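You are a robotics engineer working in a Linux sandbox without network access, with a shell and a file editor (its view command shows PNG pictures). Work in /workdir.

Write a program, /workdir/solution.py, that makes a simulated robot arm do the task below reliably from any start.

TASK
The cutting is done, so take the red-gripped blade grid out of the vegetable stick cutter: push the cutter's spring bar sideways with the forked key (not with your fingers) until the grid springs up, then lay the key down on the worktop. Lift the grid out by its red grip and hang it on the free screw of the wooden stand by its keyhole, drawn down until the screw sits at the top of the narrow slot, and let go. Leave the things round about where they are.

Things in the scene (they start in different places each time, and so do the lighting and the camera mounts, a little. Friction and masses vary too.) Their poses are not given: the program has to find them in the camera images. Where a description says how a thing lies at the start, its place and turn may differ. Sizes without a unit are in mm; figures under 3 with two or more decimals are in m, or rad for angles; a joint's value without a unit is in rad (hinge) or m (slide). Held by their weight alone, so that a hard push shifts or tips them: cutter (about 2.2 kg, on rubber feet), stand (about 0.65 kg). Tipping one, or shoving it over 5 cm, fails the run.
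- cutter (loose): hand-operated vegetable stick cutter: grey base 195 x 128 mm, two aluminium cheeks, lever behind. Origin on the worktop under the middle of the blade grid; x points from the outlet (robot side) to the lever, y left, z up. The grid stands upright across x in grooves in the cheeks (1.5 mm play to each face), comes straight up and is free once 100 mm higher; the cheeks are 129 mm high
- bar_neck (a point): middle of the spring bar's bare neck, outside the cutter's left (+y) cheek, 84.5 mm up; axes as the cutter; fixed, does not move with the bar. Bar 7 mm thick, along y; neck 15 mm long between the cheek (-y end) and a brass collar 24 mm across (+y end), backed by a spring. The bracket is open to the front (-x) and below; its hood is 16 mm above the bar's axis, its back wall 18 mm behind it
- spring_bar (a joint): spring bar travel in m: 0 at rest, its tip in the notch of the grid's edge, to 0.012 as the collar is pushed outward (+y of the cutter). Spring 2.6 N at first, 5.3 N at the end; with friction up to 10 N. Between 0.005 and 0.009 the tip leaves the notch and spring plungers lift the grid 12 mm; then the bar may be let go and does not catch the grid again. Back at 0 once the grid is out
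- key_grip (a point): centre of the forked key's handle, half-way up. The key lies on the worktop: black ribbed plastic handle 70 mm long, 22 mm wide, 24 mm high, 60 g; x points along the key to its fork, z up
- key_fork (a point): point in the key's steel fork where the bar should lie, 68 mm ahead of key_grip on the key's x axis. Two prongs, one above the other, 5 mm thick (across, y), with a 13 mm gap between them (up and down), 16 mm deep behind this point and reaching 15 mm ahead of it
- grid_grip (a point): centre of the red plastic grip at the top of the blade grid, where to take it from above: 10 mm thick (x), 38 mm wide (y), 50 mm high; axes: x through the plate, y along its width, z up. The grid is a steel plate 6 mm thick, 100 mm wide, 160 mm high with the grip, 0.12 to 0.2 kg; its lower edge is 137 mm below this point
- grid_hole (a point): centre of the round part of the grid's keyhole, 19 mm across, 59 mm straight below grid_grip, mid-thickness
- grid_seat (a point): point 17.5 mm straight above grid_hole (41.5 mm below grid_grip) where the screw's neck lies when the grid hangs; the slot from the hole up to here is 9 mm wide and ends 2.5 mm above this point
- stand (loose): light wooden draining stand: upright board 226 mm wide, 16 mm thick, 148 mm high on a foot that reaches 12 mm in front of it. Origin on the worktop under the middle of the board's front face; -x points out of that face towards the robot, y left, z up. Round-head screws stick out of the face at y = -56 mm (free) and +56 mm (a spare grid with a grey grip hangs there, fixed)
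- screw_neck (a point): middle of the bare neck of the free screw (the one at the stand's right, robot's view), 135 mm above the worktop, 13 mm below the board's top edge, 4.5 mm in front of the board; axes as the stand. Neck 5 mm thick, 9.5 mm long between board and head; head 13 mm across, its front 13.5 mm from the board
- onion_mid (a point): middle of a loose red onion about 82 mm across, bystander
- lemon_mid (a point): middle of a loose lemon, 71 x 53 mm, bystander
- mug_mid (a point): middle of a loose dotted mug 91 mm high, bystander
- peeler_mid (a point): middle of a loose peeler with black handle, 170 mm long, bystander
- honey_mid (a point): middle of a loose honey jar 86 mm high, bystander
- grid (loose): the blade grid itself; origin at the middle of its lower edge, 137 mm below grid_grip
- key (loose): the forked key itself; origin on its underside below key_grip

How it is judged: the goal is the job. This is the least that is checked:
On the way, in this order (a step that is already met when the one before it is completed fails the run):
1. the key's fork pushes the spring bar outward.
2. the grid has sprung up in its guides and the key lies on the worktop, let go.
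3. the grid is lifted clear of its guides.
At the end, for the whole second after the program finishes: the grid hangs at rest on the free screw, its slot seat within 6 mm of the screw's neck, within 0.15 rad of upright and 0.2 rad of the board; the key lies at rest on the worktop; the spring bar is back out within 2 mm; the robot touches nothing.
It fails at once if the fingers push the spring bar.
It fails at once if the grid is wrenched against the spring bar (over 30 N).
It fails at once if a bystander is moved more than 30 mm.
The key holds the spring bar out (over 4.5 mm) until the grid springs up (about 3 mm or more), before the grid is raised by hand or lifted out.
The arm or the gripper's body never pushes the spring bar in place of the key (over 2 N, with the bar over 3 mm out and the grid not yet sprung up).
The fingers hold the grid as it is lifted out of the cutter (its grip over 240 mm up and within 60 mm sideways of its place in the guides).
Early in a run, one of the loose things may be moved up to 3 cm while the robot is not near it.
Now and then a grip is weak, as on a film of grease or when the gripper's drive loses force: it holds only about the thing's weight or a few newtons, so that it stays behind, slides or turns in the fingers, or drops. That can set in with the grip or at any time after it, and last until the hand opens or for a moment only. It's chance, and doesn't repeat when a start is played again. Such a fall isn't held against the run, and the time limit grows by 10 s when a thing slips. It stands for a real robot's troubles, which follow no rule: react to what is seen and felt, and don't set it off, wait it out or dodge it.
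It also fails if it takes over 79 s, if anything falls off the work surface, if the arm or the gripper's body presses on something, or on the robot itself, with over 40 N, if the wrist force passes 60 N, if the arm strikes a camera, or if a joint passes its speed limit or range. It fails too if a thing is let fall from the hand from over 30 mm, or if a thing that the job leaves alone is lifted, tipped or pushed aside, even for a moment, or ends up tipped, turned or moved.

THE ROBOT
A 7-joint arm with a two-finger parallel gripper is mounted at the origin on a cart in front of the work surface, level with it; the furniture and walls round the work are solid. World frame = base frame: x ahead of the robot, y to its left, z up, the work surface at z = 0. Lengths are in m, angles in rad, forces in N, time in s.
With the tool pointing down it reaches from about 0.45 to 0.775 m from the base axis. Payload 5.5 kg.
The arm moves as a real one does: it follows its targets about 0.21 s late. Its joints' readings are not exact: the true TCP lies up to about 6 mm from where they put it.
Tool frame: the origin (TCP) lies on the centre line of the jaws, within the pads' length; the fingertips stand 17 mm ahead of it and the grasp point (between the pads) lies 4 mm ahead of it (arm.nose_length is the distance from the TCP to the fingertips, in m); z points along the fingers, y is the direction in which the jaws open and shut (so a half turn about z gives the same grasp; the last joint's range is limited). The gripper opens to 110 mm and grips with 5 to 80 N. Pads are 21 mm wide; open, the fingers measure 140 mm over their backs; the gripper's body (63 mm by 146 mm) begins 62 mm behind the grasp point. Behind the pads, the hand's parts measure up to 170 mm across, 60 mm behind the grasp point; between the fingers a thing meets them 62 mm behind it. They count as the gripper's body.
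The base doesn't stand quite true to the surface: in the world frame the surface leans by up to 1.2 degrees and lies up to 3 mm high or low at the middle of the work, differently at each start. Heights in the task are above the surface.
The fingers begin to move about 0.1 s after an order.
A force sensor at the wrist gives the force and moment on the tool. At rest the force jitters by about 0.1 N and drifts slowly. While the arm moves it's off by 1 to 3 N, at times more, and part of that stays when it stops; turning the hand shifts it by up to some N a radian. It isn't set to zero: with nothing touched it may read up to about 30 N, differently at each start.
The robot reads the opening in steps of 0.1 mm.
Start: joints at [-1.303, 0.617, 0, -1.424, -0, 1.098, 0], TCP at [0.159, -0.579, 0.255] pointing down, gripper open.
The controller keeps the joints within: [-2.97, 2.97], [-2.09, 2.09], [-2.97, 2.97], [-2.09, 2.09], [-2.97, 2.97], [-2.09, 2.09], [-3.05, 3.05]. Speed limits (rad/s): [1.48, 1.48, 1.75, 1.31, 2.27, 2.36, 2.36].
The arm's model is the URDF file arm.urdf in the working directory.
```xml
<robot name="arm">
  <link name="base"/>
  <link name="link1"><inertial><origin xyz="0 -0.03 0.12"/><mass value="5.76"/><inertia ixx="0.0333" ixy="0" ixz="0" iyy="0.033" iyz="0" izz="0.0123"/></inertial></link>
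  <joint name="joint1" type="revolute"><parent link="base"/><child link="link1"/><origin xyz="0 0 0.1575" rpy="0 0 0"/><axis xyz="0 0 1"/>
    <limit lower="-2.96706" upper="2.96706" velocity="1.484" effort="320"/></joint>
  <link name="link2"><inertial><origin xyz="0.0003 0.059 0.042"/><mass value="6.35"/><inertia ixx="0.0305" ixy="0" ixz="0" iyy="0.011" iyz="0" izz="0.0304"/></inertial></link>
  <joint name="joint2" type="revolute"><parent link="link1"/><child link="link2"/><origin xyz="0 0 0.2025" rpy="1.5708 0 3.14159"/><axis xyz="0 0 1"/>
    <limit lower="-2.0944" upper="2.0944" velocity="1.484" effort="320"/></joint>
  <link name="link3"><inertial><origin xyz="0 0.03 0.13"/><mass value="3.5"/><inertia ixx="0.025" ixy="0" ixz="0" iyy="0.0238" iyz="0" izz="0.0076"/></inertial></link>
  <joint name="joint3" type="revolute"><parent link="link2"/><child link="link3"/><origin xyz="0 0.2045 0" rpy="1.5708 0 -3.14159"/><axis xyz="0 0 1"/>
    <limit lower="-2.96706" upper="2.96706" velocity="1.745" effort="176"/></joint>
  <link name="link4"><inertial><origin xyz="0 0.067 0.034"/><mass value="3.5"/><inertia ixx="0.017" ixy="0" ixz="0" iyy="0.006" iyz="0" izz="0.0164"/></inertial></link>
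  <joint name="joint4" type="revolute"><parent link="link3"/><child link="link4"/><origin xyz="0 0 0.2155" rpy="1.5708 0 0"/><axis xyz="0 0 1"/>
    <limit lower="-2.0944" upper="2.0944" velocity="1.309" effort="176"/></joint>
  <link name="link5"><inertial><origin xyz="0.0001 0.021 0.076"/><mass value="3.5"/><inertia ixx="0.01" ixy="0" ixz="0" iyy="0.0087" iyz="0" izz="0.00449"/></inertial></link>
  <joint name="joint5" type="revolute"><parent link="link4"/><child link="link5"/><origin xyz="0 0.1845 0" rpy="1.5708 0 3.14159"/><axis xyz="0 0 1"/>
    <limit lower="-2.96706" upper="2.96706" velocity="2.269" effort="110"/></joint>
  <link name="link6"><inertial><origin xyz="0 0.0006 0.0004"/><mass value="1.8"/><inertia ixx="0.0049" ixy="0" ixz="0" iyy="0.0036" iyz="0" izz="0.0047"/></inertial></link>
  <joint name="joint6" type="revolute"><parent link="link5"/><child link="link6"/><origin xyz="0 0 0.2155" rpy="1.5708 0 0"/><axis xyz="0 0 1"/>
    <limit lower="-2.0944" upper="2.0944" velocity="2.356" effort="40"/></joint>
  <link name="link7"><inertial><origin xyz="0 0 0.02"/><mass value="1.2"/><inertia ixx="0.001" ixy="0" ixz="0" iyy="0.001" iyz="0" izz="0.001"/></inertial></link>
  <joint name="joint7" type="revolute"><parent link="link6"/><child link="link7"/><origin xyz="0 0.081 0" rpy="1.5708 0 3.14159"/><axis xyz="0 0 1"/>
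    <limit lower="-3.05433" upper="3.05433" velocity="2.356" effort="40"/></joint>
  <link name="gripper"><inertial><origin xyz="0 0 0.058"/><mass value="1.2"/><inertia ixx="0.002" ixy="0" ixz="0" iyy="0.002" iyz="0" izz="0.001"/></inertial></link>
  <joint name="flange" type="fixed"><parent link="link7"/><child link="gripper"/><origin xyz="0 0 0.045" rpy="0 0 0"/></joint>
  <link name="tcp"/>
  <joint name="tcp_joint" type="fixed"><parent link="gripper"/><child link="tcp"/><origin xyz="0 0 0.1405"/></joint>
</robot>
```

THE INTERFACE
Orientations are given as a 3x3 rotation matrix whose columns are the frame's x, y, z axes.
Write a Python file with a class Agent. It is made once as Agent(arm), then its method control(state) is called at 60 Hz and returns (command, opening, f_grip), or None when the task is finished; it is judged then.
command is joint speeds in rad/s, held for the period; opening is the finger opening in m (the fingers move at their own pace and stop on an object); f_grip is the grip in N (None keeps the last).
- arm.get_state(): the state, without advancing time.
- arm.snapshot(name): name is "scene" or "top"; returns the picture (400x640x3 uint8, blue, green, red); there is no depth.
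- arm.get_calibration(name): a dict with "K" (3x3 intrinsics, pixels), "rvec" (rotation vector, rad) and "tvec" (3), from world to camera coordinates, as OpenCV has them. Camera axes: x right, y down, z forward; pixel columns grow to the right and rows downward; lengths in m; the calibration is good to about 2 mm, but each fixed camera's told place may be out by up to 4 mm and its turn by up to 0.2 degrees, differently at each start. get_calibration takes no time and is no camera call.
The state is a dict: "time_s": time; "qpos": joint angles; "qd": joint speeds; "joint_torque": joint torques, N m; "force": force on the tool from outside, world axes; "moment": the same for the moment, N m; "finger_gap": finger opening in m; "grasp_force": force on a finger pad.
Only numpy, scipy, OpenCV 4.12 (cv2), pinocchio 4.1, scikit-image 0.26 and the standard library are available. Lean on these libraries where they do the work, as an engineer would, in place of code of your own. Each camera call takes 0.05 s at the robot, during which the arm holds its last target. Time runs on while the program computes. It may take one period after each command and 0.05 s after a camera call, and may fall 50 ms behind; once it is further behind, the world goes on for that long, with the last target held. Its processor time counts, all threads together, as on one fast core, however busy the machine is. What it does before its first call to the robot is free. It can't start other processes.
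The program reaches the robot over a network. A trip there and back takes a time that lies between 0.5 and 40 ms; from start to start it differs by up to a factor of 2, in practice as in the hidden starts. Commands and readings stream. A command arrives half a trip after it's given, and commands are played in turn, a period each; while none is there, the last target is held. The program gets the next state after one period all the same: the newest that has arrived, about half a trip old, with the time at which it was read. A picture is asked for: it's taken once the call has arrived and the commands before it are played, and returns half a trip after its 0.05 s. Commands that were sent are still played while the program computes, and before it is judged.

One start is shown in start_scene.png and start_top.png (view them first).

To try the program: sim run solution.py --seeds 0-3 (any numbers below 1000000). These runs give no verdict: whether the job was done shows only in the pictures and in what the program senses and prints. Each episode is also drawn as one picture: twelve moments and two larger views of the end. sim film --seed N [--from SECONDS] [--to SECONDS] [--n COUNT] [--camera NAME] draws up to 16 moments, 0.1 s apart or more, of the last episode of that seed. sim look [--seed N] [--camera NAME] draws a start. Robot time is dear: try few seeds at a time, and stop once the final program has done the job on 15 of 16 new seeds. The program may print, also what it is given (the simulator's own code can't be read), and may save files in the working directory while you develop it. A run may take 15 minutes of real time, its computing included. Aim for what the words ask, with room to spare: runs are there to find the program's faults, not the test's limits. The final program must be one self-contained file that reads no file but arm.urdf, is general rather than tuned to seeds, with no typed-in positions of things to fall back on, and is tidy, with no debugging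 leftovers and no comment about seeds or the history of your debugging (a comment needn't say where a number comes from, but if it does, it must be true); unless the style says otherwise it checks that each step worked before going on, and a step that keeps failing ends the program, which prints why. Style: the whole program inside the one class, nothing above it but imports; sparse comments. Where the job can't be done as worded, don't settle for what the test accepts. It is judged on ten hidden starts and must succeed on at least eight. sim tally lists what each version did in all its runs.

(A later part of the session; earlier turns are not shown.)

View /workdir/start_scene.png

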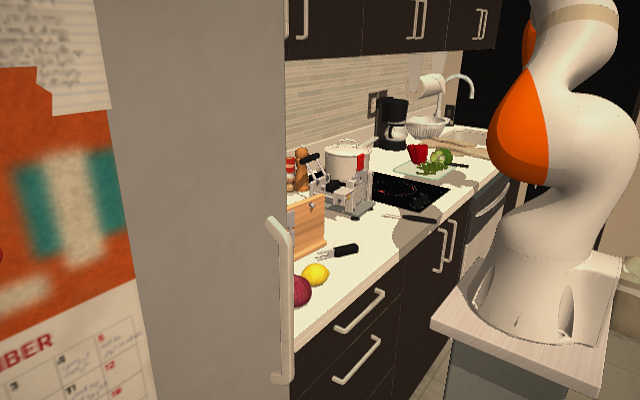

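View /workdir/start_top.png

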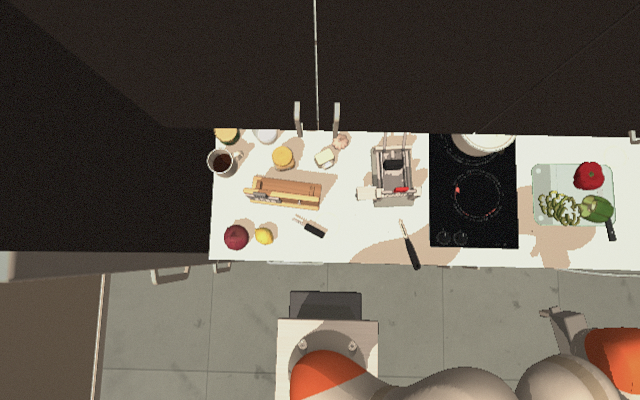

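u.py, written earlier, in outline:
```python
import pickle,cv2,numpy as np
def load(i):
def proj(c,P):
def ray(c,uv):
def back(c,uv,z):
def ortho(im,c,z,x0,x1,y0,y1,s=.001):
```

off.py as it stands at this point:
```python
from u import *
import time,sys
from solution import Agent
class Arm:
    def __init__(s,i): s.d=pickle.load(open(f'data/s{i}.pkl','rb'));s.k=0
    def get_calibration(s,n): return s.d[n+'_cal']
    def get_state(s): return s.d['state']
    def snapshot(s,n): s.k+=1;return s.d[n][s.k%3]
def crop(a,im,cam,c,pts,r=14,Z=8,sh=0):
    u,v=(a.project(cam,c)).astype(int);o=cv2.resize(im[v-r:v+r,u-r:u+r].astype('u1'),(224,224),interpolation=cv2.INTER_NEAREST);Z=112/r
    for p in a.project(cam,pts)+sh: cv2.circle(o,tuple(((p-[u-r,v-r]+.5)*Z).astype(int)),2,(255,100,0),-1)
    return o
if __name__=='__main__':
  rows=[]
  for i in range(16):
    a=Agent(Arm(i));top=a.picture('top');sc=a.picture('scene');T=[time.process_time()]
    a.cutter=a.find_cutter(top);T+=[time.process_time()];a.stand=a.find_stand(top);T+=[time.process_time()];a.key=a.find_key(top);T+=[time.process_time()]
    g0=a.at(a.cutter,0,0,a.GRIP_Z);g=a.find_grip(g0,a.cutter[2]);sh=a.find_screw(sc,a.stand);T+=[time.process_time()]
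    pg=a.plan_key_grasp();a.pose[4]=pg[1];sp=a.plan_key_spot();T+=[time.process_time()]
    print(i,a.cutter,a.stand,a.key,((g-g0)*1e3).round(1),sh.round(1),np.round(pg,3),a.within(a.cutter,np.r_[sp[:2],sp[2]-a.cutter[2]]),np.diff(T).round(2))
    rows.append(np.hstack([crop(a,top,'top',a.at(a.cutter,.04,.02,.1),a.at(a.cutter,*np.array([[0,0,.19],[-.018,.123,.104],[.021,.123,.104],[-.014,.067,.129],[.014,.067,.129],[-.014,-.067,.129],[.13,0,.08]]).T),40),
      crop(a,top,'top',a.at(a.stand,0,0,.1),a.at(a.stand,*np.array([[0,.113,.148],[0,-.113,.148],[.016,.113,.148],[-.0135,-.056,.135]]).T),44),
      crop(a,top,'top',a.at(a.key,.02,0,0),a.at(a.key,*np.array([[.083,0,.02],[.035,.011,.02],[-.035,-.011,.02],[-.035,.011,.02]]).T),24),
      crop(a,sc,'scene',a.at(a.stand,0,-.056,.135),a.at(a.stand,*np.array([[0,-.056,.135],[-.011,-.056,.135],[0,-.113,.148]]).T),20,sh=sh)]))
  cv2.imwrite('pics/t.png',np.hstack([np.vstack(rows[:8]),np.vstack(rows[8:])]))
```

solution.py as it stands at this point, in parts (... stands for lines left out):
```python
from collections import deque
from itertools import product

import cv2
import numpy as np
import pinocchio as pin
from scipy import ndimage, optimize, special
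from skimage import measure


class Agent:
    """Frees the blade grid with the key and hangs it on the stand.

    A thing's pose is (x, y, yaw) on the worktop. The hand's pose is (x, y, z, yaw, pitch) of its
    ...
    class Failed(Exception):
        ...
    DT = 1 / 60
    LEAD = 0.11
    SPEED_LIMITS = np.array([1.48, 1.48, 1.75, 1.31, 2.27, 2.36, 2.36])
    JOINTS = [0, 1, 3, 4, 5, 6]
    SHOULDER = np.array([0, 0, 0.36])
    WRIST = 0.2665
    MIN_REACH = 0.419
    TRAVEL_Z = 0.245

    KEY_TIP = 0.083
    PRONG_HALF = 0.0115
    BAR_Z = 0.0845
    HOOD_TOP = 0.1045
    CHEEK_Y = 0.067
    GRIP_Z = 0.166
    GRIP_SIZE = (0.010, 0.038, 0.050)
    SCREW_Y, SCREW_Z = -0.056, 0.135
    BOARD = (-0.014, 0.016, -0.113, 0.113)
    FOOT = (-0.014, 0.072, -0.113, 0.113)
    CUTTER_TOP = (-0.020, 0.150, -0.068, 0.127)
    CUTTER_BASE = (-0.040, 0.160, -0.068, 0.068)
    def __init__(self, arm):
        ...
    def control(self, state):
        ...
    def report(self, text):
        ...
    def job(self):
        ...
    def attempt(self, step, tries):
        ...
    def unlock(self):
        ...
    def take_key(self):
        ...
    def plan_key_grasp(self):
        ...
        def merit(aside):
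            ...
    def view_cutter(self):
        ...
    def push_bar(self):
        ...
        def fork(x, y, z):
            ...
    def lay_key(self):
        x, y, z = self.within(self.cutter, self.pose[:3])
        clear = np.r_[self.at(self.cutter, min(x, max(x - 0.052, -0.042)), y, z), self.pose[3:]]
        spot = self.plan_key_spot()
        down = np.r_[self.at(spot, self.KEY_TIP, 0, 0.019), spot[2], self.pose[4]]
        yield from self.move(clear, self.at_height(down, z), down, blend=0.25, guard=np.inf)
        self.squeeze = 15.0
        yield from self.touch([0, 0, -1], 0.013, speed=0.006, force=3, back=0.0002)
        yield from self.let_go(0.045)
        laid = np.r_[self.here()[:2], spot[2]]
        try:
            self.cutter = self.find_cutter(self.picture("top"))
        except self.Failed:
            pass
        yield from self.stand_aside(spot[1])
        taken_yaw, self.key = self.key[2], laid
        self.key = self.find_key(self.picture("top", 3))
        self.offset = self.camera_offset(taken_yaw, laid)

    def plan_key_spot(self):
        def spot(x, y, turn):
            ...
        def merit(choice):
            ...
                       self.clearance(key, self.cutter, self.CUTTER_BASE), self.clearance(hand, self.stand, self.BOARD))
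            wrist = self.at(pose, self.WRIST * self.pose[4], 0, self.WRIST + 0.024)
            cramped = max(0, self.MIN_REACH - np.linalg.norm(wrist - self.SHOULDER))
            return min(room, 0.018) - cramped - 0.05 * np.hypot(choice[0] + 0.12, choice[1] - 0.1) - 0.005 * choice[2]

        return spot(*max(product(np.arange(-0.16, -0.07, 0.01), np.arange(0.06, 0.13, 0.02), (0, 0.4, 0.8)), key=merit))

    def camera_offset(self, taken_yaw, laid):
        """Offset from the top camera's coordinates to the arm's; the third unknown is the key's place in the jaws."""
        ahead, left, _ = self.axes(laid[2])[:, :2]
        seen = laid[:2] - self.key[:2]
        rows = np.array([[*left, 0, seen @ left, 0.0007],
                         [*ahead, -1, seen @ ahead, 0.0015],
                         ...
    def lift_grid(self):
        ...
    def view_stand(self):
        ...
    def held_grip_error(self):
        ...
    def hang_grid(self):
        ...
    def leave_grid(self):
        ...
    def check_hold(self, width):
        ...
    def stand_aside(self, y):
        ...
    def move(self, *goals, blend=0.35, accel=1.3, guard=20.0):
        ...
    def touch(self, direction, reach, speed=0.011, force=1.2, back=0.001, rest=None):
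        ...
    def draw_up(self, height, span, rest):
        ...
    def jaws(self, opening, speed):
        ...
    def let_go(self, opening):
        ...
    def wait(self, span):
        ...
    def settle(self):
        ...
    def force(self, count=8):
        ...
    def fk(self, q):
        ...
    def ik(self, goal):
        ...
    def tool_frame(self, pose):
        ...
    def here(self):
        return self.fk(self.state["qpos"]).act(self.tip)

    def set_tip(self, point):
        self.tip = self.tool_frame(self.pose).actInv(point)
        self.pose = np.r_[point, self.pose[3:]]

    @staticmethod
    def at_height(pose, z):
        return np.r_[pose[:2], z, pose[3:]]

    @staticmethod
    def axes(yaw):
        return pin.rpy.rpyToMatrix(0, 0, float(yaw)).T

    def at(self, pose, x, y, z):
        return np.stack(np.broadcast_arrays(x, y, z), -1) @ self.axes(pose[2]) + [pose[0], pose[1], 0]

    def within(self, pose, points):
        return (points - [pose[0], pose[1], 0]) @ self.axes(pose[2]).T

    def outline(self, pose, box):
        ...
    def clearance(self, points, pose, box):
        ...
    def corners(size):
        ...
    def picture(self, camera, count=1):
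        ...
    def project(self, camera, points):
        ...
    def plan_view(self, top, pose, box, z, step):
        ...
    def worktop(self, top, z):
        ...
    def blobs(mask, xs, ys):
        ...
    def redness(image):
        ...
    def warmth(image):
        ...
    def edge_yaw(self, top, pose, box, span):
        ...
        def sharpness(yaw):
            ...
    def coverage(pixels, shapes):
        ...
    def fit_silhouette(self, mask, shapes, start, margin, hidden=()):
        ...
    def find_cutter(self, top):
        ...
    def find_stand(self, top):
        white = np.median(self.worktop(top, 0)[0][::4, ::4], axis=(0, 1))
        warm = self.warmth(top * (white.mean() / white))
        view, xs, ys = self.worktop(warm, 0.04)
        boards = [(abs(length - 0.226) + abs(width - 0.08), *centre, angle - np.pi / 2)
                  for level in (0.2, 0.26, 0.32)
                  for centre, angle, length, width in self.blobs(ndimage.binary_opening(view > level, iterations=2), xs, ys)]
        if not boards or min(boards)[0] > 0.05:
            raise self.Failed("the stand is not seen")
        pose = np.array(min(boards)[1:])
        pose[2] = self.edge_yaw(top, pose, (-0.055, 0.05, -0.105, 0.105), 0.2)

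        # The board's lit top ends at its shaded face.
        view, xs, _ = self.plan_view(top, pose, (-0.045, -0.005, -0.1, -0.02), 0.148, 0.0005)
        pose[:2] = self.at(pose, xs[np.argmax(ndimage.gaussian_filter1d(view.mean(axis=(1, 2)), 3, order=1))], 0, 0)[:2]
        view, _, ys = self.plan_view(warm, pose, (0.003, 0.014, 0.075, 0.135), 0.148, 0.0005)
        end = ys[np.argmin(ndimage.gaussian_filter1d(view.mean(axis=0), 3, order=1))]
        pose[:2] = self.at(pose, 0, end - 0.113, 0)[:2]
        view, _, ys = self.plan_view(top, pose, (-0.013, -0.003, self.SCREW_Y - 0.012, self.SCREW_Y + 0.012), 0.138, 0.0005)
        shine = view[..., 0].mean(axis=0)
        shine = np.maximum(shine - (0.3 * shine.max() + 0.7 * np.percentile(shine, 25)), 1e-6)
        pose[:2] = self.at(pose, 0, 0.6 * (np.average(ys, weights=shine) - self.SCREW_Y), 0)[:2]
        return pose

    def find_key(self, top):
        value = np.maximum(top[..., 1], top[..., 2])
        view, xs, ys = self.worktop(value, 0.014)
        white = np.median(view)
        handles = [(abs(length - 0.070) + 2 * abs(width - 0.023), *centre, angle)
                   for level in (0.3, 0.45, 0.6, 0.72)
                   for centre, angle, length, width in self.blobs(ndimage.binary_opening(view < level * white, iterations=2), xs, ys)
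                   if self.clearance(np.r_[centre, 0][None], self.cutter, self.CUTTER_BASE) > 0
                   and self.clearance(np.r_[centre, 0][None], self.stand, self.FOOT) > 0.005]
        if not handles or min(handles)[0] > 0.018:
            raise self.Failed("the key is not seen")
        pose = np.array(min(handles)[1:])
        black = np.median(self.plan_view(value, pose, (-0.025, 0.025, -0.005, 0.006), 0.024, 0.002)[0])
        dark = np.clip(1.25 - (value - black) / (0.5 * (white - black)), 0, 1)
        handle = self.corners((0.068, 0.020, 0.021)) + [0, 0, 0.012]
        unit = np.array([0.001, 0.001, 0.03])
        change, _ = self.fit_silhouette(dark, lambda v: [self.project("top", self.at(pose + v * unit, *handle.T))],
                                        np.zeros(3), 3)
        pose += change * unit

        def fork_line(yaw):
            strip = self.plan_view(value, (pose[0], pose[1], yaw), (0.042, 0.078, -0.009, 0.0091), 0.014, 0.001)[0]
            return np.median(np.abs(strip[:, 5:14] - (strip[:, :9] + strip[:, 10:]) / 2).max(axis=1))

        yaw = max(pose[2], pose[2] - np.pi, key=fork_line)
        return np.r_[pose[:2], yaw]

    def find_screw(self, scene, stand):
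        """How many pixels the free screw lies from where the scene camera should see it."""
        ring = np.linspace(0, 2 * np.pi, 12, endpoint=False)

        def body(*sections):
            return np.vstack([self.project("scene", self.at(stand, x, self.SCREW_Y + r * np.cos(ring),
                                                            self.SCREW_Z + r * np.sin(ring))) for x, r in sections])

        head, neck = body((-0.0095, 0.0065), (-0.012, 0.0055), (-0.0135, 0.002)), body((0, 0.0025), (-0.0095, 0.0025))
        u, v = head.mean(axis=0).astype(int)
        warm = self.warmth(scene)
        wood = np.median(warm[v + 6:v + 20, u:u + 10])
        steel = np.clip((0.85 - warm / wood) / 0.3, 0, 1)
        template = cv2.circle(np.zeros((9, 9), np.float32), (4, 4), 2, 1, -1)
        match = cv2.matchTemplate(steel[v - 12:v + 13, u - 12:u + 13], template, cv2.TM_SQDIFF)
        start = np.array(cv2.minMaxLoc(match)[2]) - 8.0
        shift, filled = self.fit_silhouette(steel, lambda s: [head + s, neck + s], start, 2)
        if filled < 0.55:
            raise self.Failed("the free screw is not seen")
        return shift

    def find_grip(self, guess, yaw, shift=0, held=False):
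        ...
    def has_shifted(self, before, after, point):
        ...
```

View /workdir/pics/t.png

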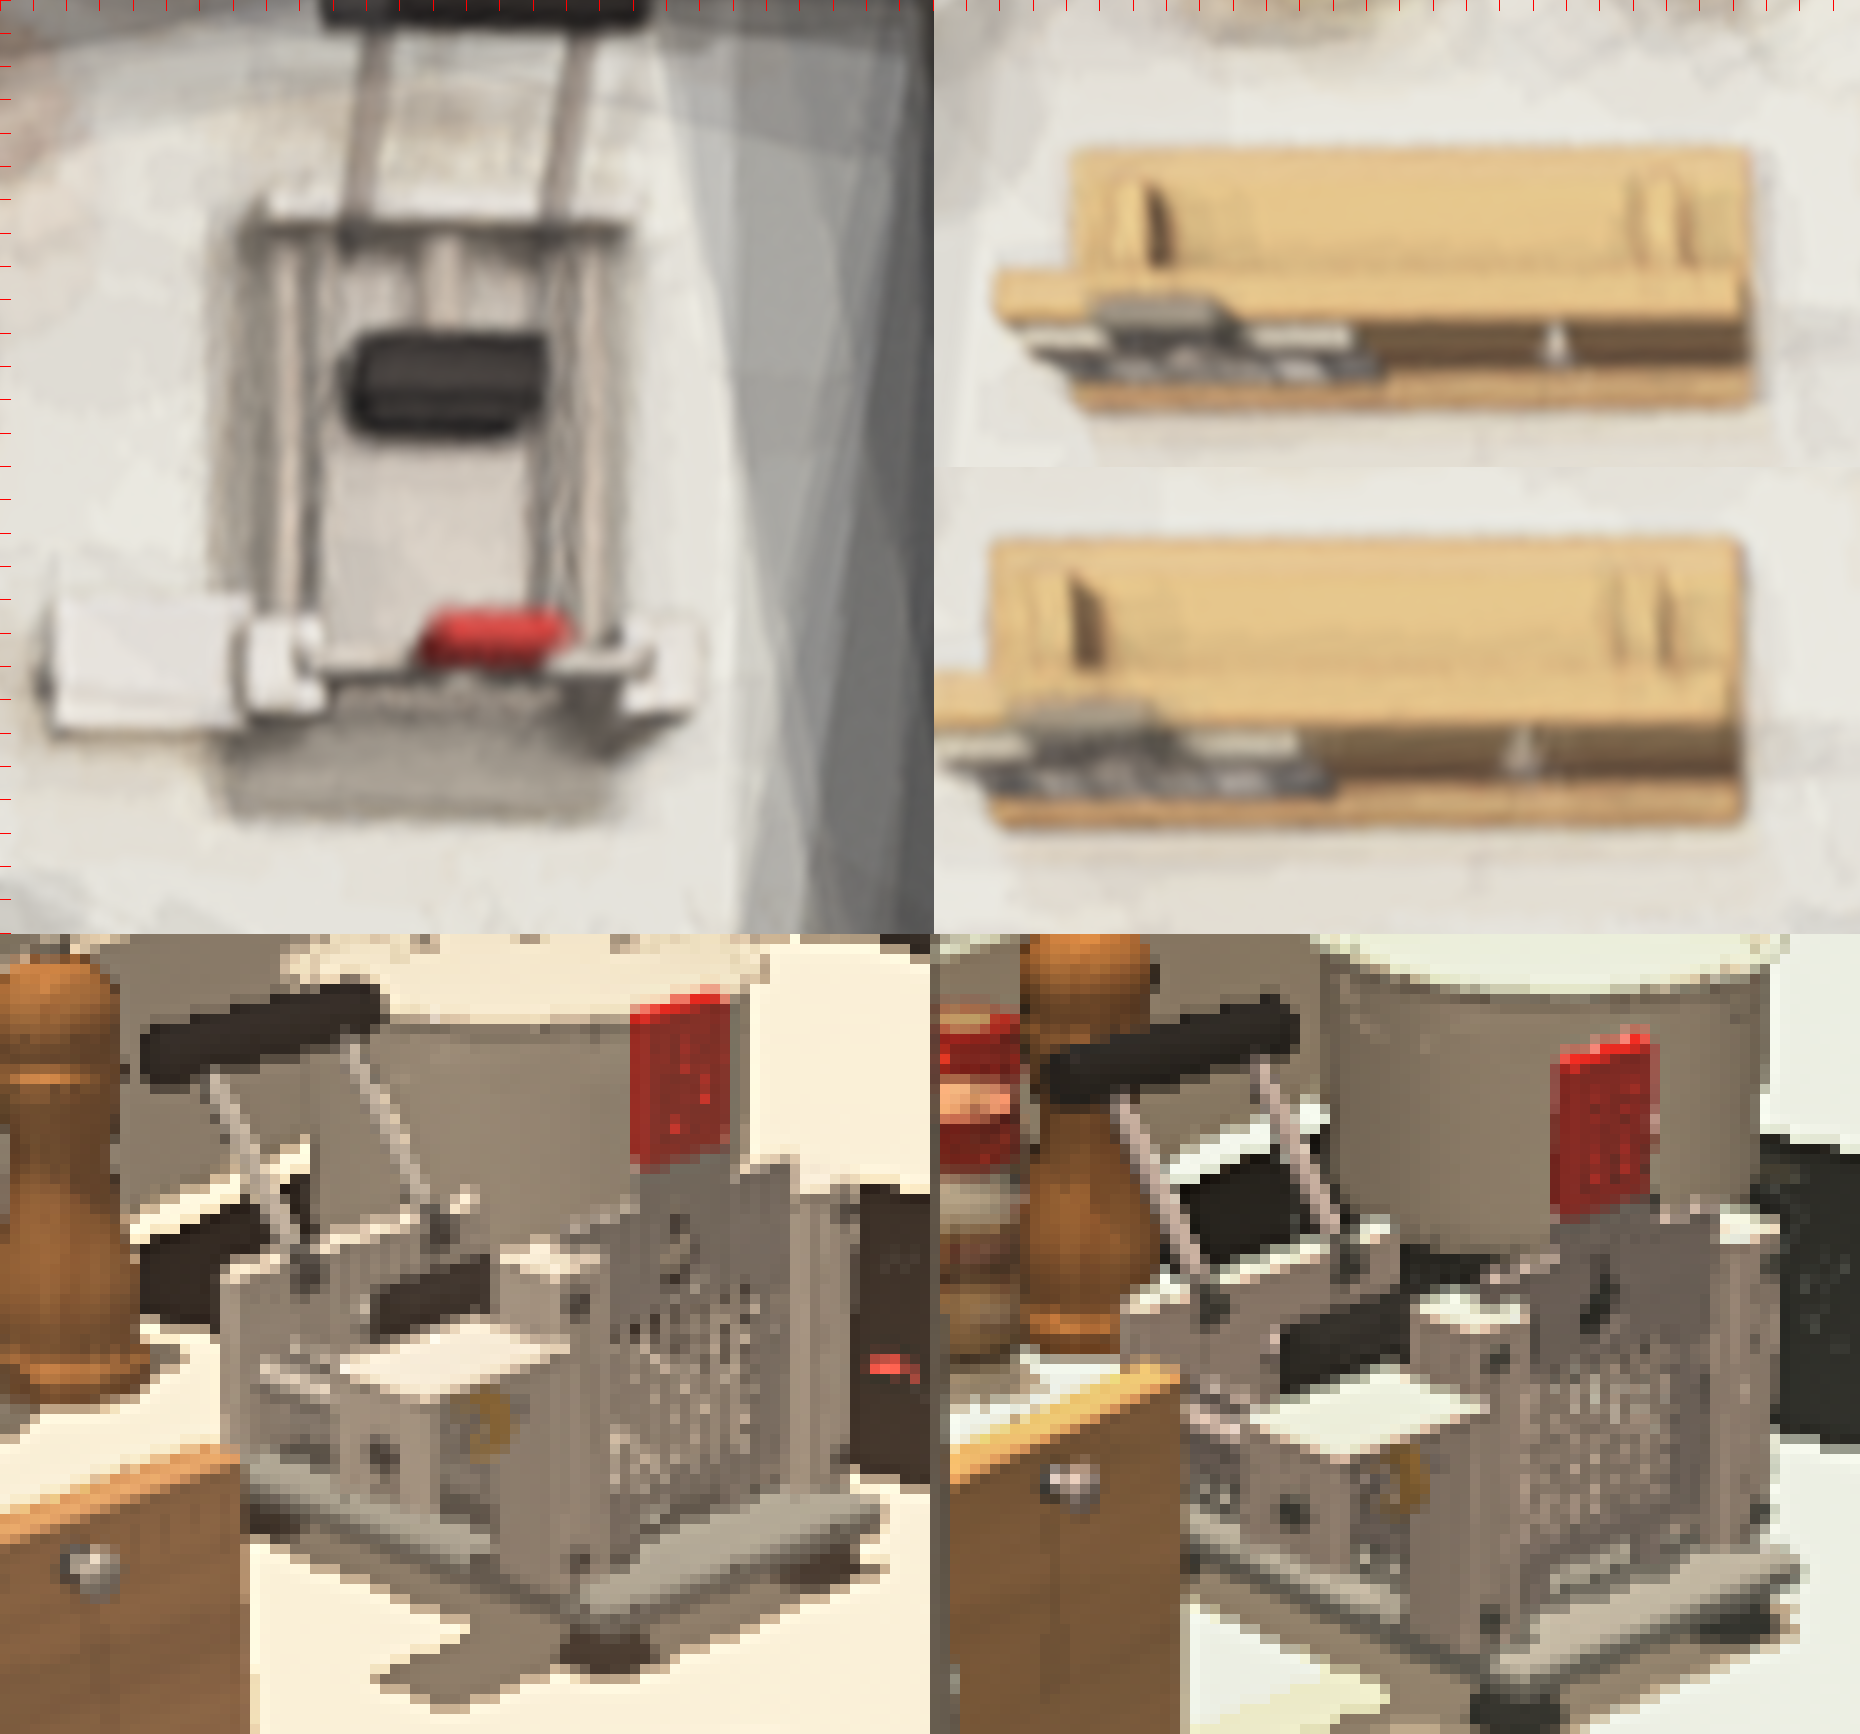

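```bash
cd /workdir; python3 - <<'E'
s=open('off.py').read()
s=s.replace(";sh=a.find_screw(sc,a.stand);","\n    try: sh=a.find_screw(sc,a.stand)\n    except a.Failed: sh=np.zeros(2)\n    ")
open('off.py','w').write(s)
E
OMP_NUM_THREADS=1 python3 off.py
```

View /workdir/pics/t.png

```text
0 [ 0.5384 -0.2011 -0.225 ] [ 0.5233  0.1826 -0.2026] [ 0.4508 -0.0528  0.811 ] [-11.    2.5   3. ] [0. 0.] [0. 0.] [-0.13  0.1   0.  ] [0.08 0.05 0.03 0.04 0.05]
1 [ 0.5619 -0.1953  0.203 ] [0.5337 0.0798 0.0082] [0.429  0.0727 1.2733] [1.5 0.3 0.9] [-0.4  0.5] [0.006 0.   ] [-0.13  0.1   0.  ] [0.03 0.03 0.03 0.02 0.04]
2 [ 0.5677 -0.207  -0.191 ] [ 0.5199  0.1541 -0.1392] [0.4448 0.0621 1.4655] [-2.   0.4 -5.7] [0.7 2.1] [0.025 0.   ] [-0.13  0.1   0.  ] [0.03 0.03 0.04 0.03 0.04]
3 [ 0.5328 -0.1683  0.031 ] [0.5265 0.118  0.0103] [ 0.467  -0.0281  1.6359] [3.5 0.1 3.3] [-1.9  0.3] [0.025 0.   ] [-0.12  0.1   0.  ] [0.03 0.02 0.04 0.03 0.04]
4 [ 0.5278 -0.1279 -0.178 ] [ 0.5438  0.1652 -0.0237] [0.4243 0.0074 1.1755] [ 6.7 -1.2  9. ] [-1.6 -1.9] [0. 0.] [-0.13  0.1   0.  ] [0.02 0.04 0.04 0.03 0.04]
5 [ 0.5617 -0.1476 -0.097 ] [ 0.5276  0.1455 -0.1123] [0.4477 0.0253 1.3873] [ 7.1 -0.7  1.2] [-2.4 -0.9] [0.025 0.   ] [-0.13  0.1   0.  ] [0.03 0.03 0.04 0.03 0.04]
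6 [ 0.5167 -0.1652  0.203 ] [ 0.519   0.1385 -0.1194] [ 0.421  -0.0437  1.0882] [2.5 0.5 8.5] [-1.3 -2.1] [0.025 0.   ] [-0.09  0.1   0.8 ] [0.03 0.03 0.03 0.02 0.04]
7 [ 0.5119 -0.2146 -0.119 ] [ 0.5288  0.1401 -0.0854] [ 0.4535 -0.029   1.3495] [-4.   0.5 -0.4] [1.  0.2] [0.019 0.   ] [-0.12  0.1   0.  ] [0.04 0.04 0.05 0.03 0.05]
8 [ 0.5485 -0.1872  0.131 ] [ 0.4736  0.151  -0.0883] [ 0.4574 -0.0915  1.1967] [3.8 0.5 6.8] [-1.6 -1.5] [0.025 0.   ] [-0.13  0.1   0.  ] [0.04 0.05 0.03 0.02 0.05]
9 [ 0.5542 -0.1842  0.128 ] [ 0.5325  0.129  -0.1805] [0.4208 0.0627 1.6696] [-7.1 -0.9  2.4] [2.  1.2] [0.012 0.   ] [-0.13  0.1   0.  ] [0.03 0.03 0.04 0.03 0.04]
10 [ 0.5474 -0.2051 -0.159 ] [ 0.5283  0.1229 -0.0697] [0.4622 0.0446 1.5424] [-2.1  0.3  4.5] [ 0.5 -1. ] [0.025 0.   ] [-0.13  0.1   0.  ] [0.04 0.04 0.05 0.04 0.05]
11 [ 0.5581 -0.1629 -0.225 ] [ 0.4866  0.19   -0.0006] [ 0.4556 -0.0605  1.2399] [ 4.2 -1.   2.3] [-1.7  1.5] [0. 0.] [-0.13  0.1   0.  ] [0.03 0.03 0.03 0.02 0.03]
12 [ 0.5124 -0.1321 -0.141 ] [0.5018 0.1838 0.0078] [ 0.348  -0.2648  0.5247] [-4.3  0.6 11.7] [0. 0.] [0. 0.] [-0.11  0.12  0.4 ] [0.03 0.03 0.06 0.05 0.03]
13 [ 0.5442 -0.1371 -0.103 ] [0.5007 0.2334 0.1219] [ 0.4406 -0.0013  1.1369] [-6.1  0.6  6.3] [0. 0.] [0. 0.] [-0.13  0.1   0.  ] [0.04 0.03 0.04 0.02 0.04]
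14 [ 0.5261 -0.2001  0.156 ] [ 0.532   0.1518 -0.1749] [0.4543 0.0023 1.2787] [0.  0.  6.5] [-0.9 -0.4] [0. 0.] [-0.12  0.08  0.4 ] [0.04 0.03 0.04 0.02 0.04]
15 [ 0.5081 -0.2103 -0.112 ] [ 0.4963  0.1217 -0.0343] [ 0.4134 -0.081   0.8754] [-6.6  0.7 -3.2] [0. 0.] [0.009 0.   ] [-0.12  0.1   0.  ] [0.04 0.03 0.04 0.03 0.03]
```

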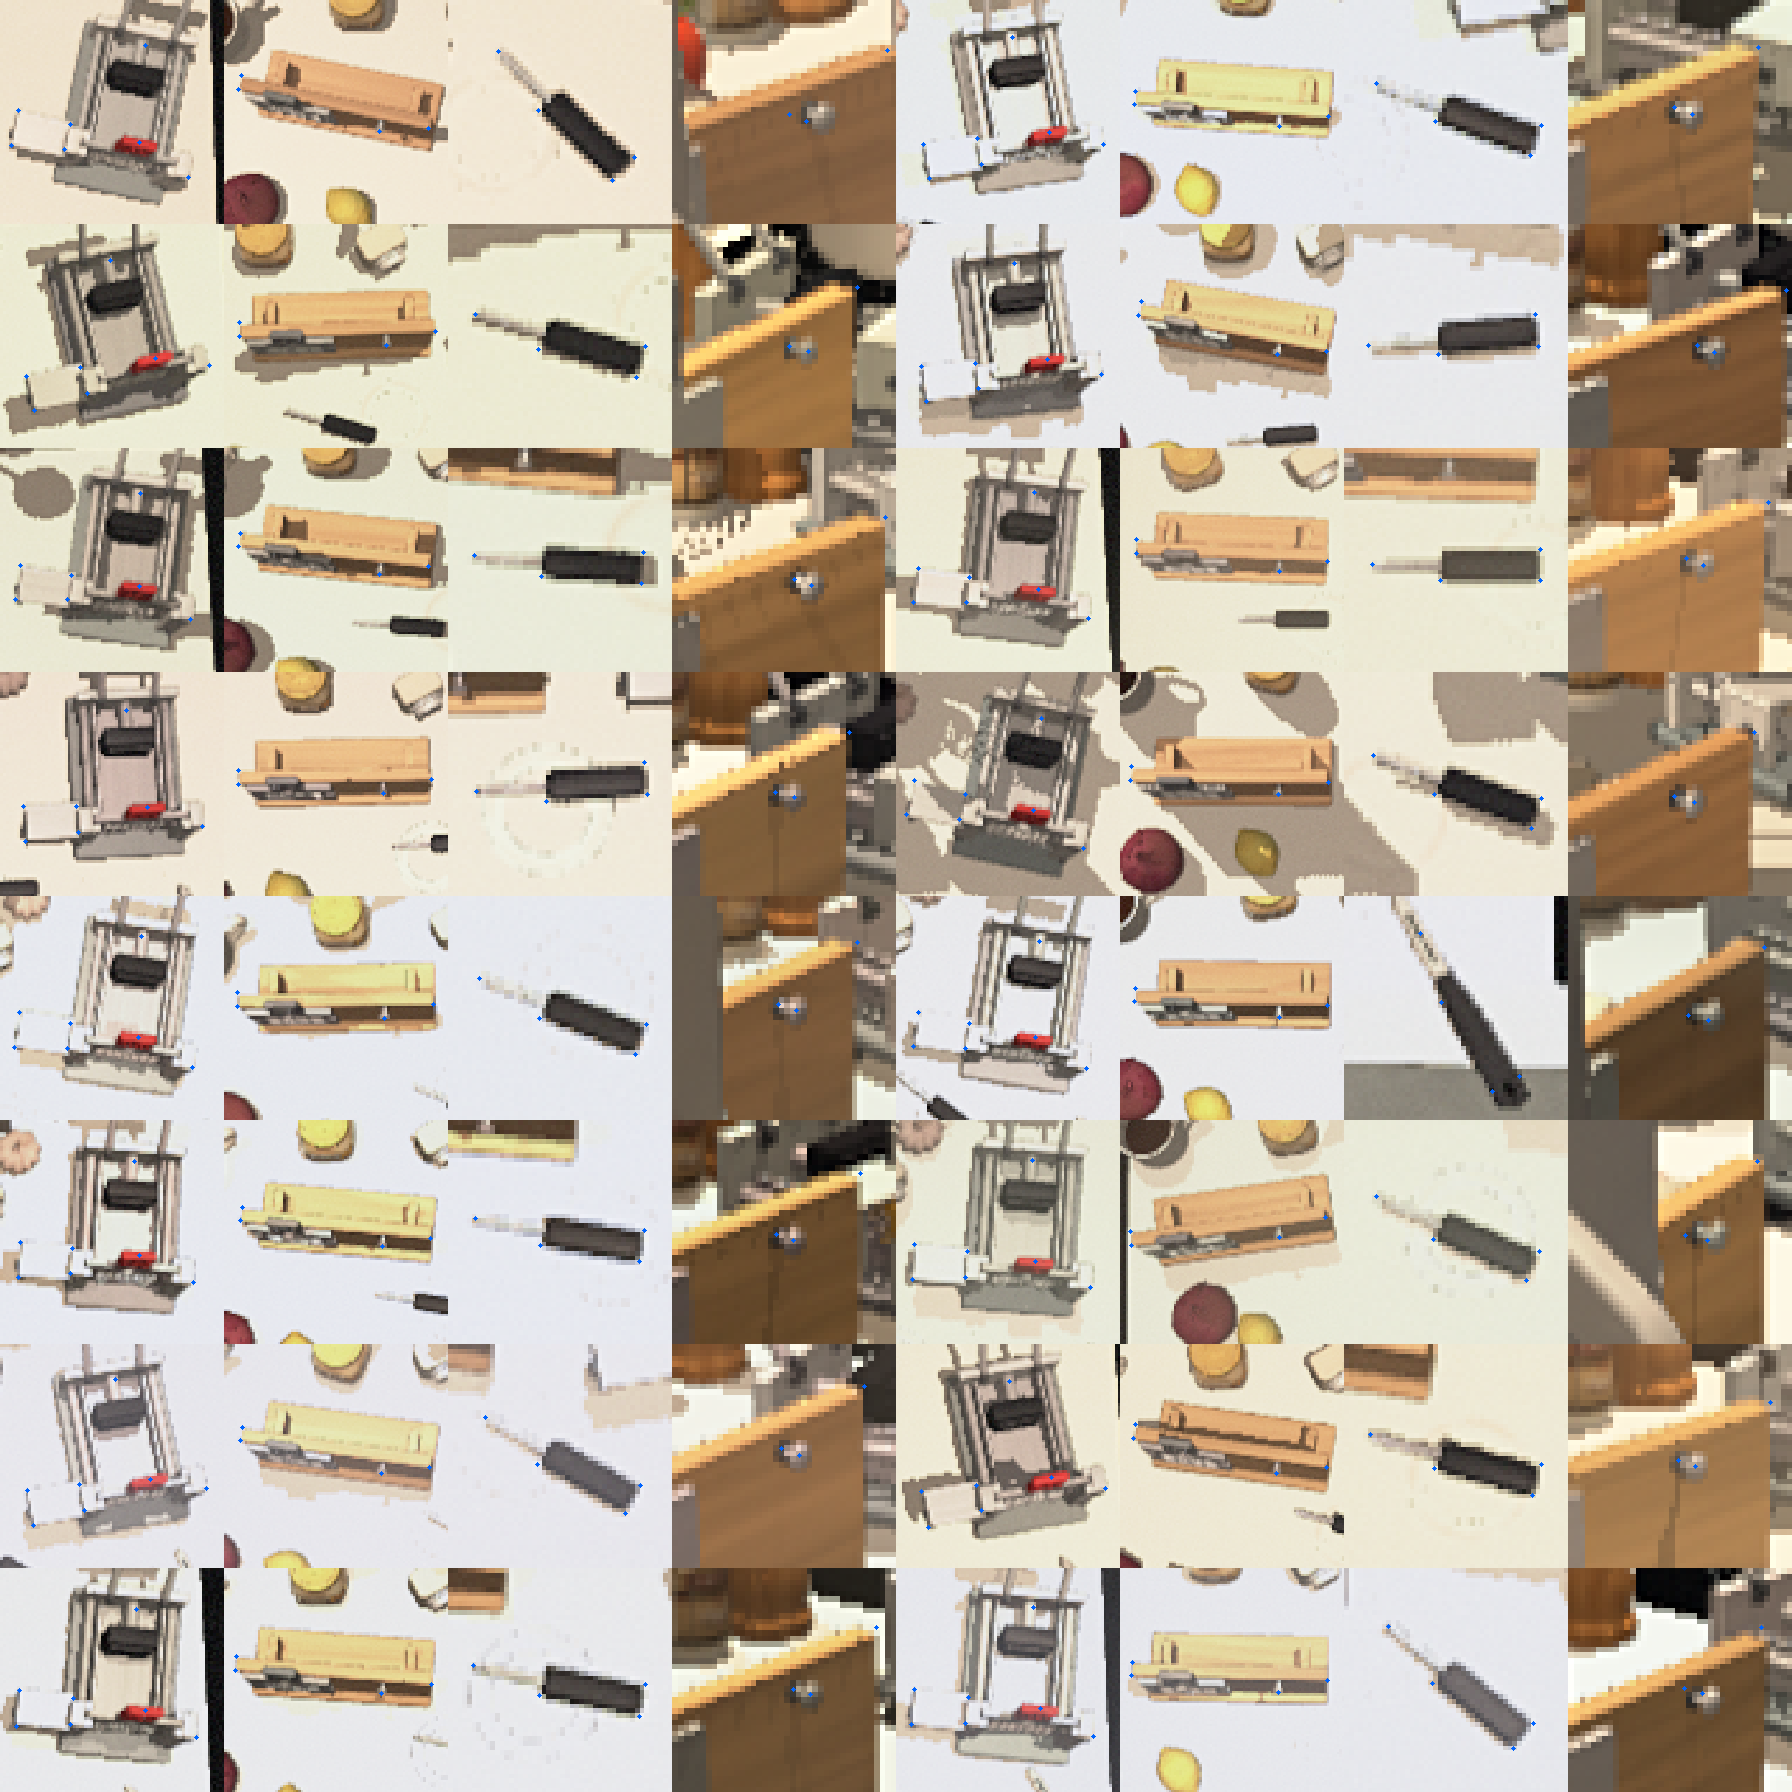

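```bash
cd /workdir; cat > ed.py <<'E'
def sub(*pairs,fn='solution.py'):
    s=open(fn).read()
    for a,b in zip(pairs[::2],pairs[1::2]):
        assert s.count(a)==1,(s.count(a),a)
        s=s.replace(a,b)
    open(fn,'w').write(s)
def meth(name,text,fn='solution.py'):
    import re
    s=open(fn).read()
    m=re.search(r'    def %s\(.*?(?=\n    (def |@|# )|\Z)'%name,s,re.S)
    open(fn,'w').write(s[:m.start()]+text.strip('\n')+'\n'+s[m.end():])
E
python3 - <<'E'
from ed import *
sub('''        template = cv2.circle(np.zeros((9, 9), np.float32), (4, 4), 2, 1, -1)
        match = cv2.matchTemplate(steel[v - 12:v + 13, u - 12:u + 13], template, cv2.TM_SQDIFF)
        start = np.array(cv2.minMaxLoc(match)[2]) - 8.0
''','''        steel = cv2.morphologyEx(steel, cv2.MORPH_TOPHAT, np.ones((9, 1), np.uint8))
        spot = -ndimage.gaussian_laplace(steel[v - 14:v + 15, u - 14:u + 15], 2.0)
        start = np.array(cv2.minMaxLoc(spot[9:-9, 7:-7])[3]) - [7.0, 5.0]
''',
"from skimage import measure","from skimage import measure, segmentation",
"self.blobs(ndimage.binary_opening(view < level * white, iterations=2), xs, ys)","self.blobs(segmentation.clear_border(self.opened(view < level * white)), xs, ys)",
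"self.blobs(ndimage.binary_opening(view > level, iterations=2), xs, ys)","self.blobs(self.opened(view > level), xs, ys)",
'''    @staticmethod
    def blobs(''','''    @staticmethod
    def opened(mask):
        return ndimage.binary_opening(mask, iterations=2)

    @staticmethod
    def blobs(''',"GRIP_Z = 0.166","GRIP_Z = 0.168")
E
OMP_NUM_THREADS=1 python3 off.py | cut -c1-125
cat > devtail.py <<'E'

import pickle as _p
_Base=Agent
class Agent(_Base):
    def __init__(s,arm):
        s.L=[];s.I=[];s.E=[];super().__init__(arm)
        s.id='%06d'%(abs(int(s.cameras['top']['tvec'][0]*1e7))%1000000);print('KEY',s.id);s.f=open(f'logs/{s.id}.pkl','wb');_p.dump(('cal',s.cameras),s.f)
    def ev(s,*a):
        _p.dump(('E',s.state['time_s'],a),s.f);s.f.flush()
    def report(s,t): s.ev('REPORT',t);super().report(t)
    def control(s,st):
        r=super().control(st)
        _p.dump(('L',np.r_[st['time_s'],s.pose[:3],s.here(),st['force'],st['moment'],st['finger_gap'],st['grasp_force'],s.pose[3],st['qpos']]),s.f);s.f.flush()
        return r
    def picture(s,c,n=1):
        im=super().picture(c,n);_p.dump(('I',s.state['time_s'],c,im.round().astype('u1'),s.state['qpos']),s.f);return im
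    def touch(s,d,reach,*a,**k):
        o=s.pose[:3].copy();r=yield from super().touch(d,reach,*a,**k)
        s.ev('touch',np.round(d,1),round(reach*1e3,1),None if r is None else round(float((r-o)@np.asarray(d))*1e3,1),r);return r
    def find_grip(s,g,*a,**k):
        r=super().find_grip(g,*a,**k);s.ev('grip',np.round((r-g)*1e3,1),g,a,k);return r
def _w(n):
    def f(s,*a,**k):
        r=getattr(_Base,n)(s,*a,**k);s.ev(n,np.array(r),*([s.cheek_offset] if n=='camera_offset' else []));return r
    setattr(Agent,n,f)
for _n in 'find_cutter find_stand find_key find_screw camera_offset plan_key_grasp plan_key_spot'.split(): _w(_n)
E
cat > go.py <<'E'
import sys,subprocess,re,os
from u import *
def read(s):
    f=open(f'logs/s{s}.pkl','rb');R=[]
    try:
        while 1:R.append(pickle.load(f))
    except Exception: pass
    return R
def show(s):
    for r in read(s):
        if r[0]=='E':print('  %.1f'%r[1],*(r[2][:2] if r[2][0]=='grip' else r[2]))
def pl(s,a=0,b=99,c=15):
    L=np.array([r[1] for r in read(s) if r[0]=='L']);L=L[(L[:,0]>a)&(L[:,0]<b)]
    y=L[:,15];rot=lambda V:np.c_[V[:,0]*np.cos(y)+V[:,1]*np.sin(y),V[:,1]*np.cos(y)-V[:,0]*np.sin(y),V[:,2]]
    plot(L[:,0],[('p',rot(L[:,4:7]-L[0,4:7])*1e3),('F',rot(L[:,7:10]-L[:5,7:10].mean(0)).clip(-c,c)),('M',rot(L[:,10:13]-L[0,10:13])),('gap,grasp',L[:,13:15]*[1e3,1])],'pics/p.png',W=1500,H=230)
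def ims(s,a=0,b=99,Z=2.5):
    o=[]
    for r in read(s):
        if r[0]=='I' and a<r[1]<b:
            im=cv2.resize(r[3][115:285,255:405] if r[2]=='scene' else r[3][110:280,270:420],None,fx=Z,fy=Z,interpolation=cv2.INTER_CUBIC);cv2.putText(im,'%.1f'%r[1],(5,20),0,.7,(0,255,0),2);o.append(im)
    n=int(1900//o[0].shape[1]);n=min(n,len(o));o+=[o[0]*0]*(-len(o)%n);cv2.imwrite('pics/i.png',np.vstack([np.hstack(o[i:i+n]) for i in range(0,len(o),n)]))
if __name__=='__main__':
    os.makedirs('logs',exist_ok=True)
    open('dev.py','w').write(open('solution.py').read()+open('devtail.py').read())
    t=subprocess.run(['sim','run','dev.py','--seeds',sys.argv[1]],capture_output=True,text=True);print(t.stdout,t.stderr)
    for s,k in re.findall(r'seed (\d+):.*?KEY (\d+)',t.stdout,re.S):
        os.rename(f'logs/{k}.pkl',f'logs/s{s}.pkl')
        if len(sys.argv)>2:print('seed',s);show(s)
E
time python3 go.py 0 v
```

```text
0 [ 0.5381 -0.2007 -0.225 ] [ 0.5233  0.1826 -0.2026] [ 0.4508 -0.0528  0.811 ] [-10.9   2.5   1.2] [ 3.  -0.8] [0. 0.] [-0.1
1 [ 0.5616 -0.1949  0.2   ] [0.5337 0.0798 0.0082] [0.429  0.0727 1.2733] [ 1.5  0.3 -1. ] [-0.4  0.5] [0.006 0.   ] [-0.13  
2 [ 0.5673 -0.2066 -0.191 ] [ 0.5199  0.1541 -0.1392] [0.4448 0.0621 1.4655] [-1.8  0.4 -7.6] [0.7 2.1] [0.025 0.   ] [-0.13 
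3 [ 0.5325 -0.1679  0.028 ] [0.5265 0.118  0.0103] [ 0.467  -0.0281  1.6359] [3.5 0.1 1.5] [-1.9  0.3] [0.025 0.   ] [-0.12  
4 [ 0.5275 -0.1276 -0.181 ] [ 0.5438  0.1652 -0.0237] [0.4243 0.0074 1.1755] [ 6.8 -1.3  7.1] [-1.6 -1.9] [0. 0.] [-0.13  0.1
5 [ 0.5613 -0.1474 -0.097 ] [ 0.5276  0.1455 -0.1123] [0.4477 0.0253 1.3873] [ 7.3 -0.7 -0.7] [-2.4 -0.9] [0.025 0.   ] [-0.1
6 [ 0.5164 -0.1649  0.203 ] [ 0.519   0.1385 -0.1194] [ 0.421  -0.0437  1.0882] [2.7 0.5 6.4] [-1.3 -2.1] [0.025 0.   ] [-0.0
7 [ 0.5116 -0.2142 -0.119 ] [ 0.5288  0.1401 -0.0854] [ 0.4535 -0.029   1.3495] [-4.   0.5 -2.3] [1.  0.2] [0.022 0.   ] [-0.
8 [ 0.5481 -0.1868  0.131 ] [ 0.4736  0.151  -0.0883] [ 0.4574 -0.0915  1.1967] [3.9 0.5 4.9] [-1.6 -1.5] [0.025 0.   ] [-0.1
9 [ 0.5537 -0.183   0.125 ] [ 0.5325  0.129  -0.1805] [0.4208 0.0627 1.6696] [-7.2 -0.9  0.8] [2.  1.2] [0.012 0.   ] [-0.13 
10 [ 0.5471 -0.2047 -0.156 ] [ 0.5283  0.1229 -0.0697] [0.4622 0.0446 1.5424] [-2.1  0.3  2.7] [ 0.5 -1. ] [0.025 0.   ] [-0.
11 [ 0.5577 -0.1626 -0.225 ] [ 0.4866  0.19   -0.0006] [ 0.4556 -0.0605  1.2399] [ 4.4 -1.   0.4] [-1.7  1.5] [0. 0.] [-0.13 
12 [ 0.5121 -0.1318 -0.141 ] [0.5018 0.1838 0.0078] [ 0.4403 -0.0602  0.9349] [-4.2  0.6  9.8] [ 0.8 -0.9] [0.025 0.   ] [-0.
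13 [ 0.544  -0.1369 -0.103 ] [0.5007 0.2334 0.1219] [ 0.4406 -0.0013  1.1369] [-5.9  0.6  4.4] [ 1.7 -0.9] [0. 0.] [-0.13  0.
14 [ 0.5257 -0.1997  0.156 ] [ 0.532   0.1518 -0.1749] [0.4543 0.0023 1.2787] [0.1 0.  4.6] [-0.9 -0.4] [0. 0.] [-0.12  0.08 
15 [ 0.5078 -0.21   -0.112 ] [ 0.4963  0.1217 -0.0343] [ 0.4134 -0.081   0.8754] [-6.7  0.7 -4.9] [1.4 1.3] [0.009 0.   ] [-0
seed 0: ran (63.52 s)
  peaks (forces smoothed over 0.04 s; joint_speed as a share of its limit): {'wrist_N': 16.66, 'joint_speed': 0.81}
  printed:
    KEY 378995
    9.7 s: push_bar: the hand ran into something
    15.6 s: unlock: the grid has not sprung up
    62.2 s: the grid hangs on the screw
seed 0 drawn, picture: /workdir/pics/film_18_0.png
1 run
 
seed 0
  0.0 find_cutter [ 0.5382 -0.2007 -0.225 ]
  0.0 find_stand [ 0.5234  0.1826 -0.2023]
  0.0 find_key [ 0.4508 -0.0528  0.8115]
  0.0 grip [-11.    2.5   1.2]
  2.0 find_stand [ 0.5233  0.1824 -0.2015]
  2.0 find_key [ 0.4508 -0.0528  0.8114]
  2.0 plan_key_grasp [0. 0.]
  5.6 touch [ 0  0 -1] 5.0 None None
  8.6 find_cutter [0.5454 0.0173 0.363 ]
  9.7 REPORT push_bar: the hand ran into something
  9.7 plan_key_spot [0.4213 0.0343 1.163 ]
  13.3 touch [ 0  0 -1] 13.0 3.7 [0.4541 0.1105 0.0153]
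  13.8 find_cutter [ 0.5381 -0.2007 -0.225 ]
  15.6 find_key [0.4324 0.0498 1.1653]
  15.6 camera_offset [-0.0039  0.0008  0.    ] 0.0
  15.6 grip [-11.    2.5  -4. ]
  15.6 REPORT unlock: the grid has not sprung up
  16.4 find_stand [ 0.5237  0.1824 -0.2026]
  16.4 find_key [0.4324 0.0498 1.1654]
  16.4 plan_key_grasp [0. 0.]
  20.0 touch [ 0  0 -1] 5.0 None None
  23.4 find_cutter [ 0.5382 -0.2007 -0.225 ]
  26.4 touch [-0.  0. -1.] 19.0 9.9 [ 0.5631 -0.1141  0.1151]
  27.9 touch [-0.2 -1.  -0. ] 24.0 6.9 [ 0.5595 -0.1296  0.1191]
  30.8 touch [ 1.  -0.2 -0. ] 40.0 None None
  32.4 touch [ 1.  -0.2 -0. ] 26.0 10.6 [ 0.5676 -0.1263  0.0835]
  33.1 touch [0.2 1.  0. ] 9.0 5.5 [ 0.5659 -0.1202  0.0835]
  34.6 touch [0.2 1.  0. ] 13.5 None None
  35.3 plan_key_spot [ 0.4338 -0.0742 -0.225 ]
  38.4 touch [ 0  0 -1] 13.0 8.0 [ 0.5146 -0.0927  0.011 ]
  38.9 find_cutter [ 0.5393 -0.205  -0.219 ]
  40.7 find_key [ 0.4379 -0.0781 -0.2361]
  40.7 camera_offset [-0.0012  0.0033  0.    ] 0.0046143750613185375
  40.7 grip [-9.6  2.1  4.8]
  40.7 find_stand [ 0.5233  0.1825 -0.202 ]
  40.7 find_screw [ 3.5019 -1.3668]
  44.0 grip [ 2.5 -0.6 -5.7]
  45.7 grip [ 1.7 -0.4 -4.7]
  50.0 grip [ 4.1 -0.8 -3. ]
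  52.1 touch [ 1.  -0.2 -0. ] 25.0 13.0 [0.498  0.1335 0.1968]
  52.5 grip [ 4.4 -0.9 -3.1]
  54.2 touch [ 1.  -0.2 -0. ] 25.0 10.1 [0.4956 0.1381 0.197 ]
  54.6 grip [ 4.2 -0.9 -3.2]
  57.5 touch [ 1.  -0.2 -0. ] 25.0 23.3 [0.5072 0.1276 0.1971]
  61.0 touch [-0.  0. -1.] 24.0 21.0 [0.5068 0.1276 0.1761]
  62.2 grip [-5.9  1.2  0.5]
  62.2 REPORT the grid hangs on the screw

real	2m30.204s
user	0m0.489s
sys	0m0.068s
```

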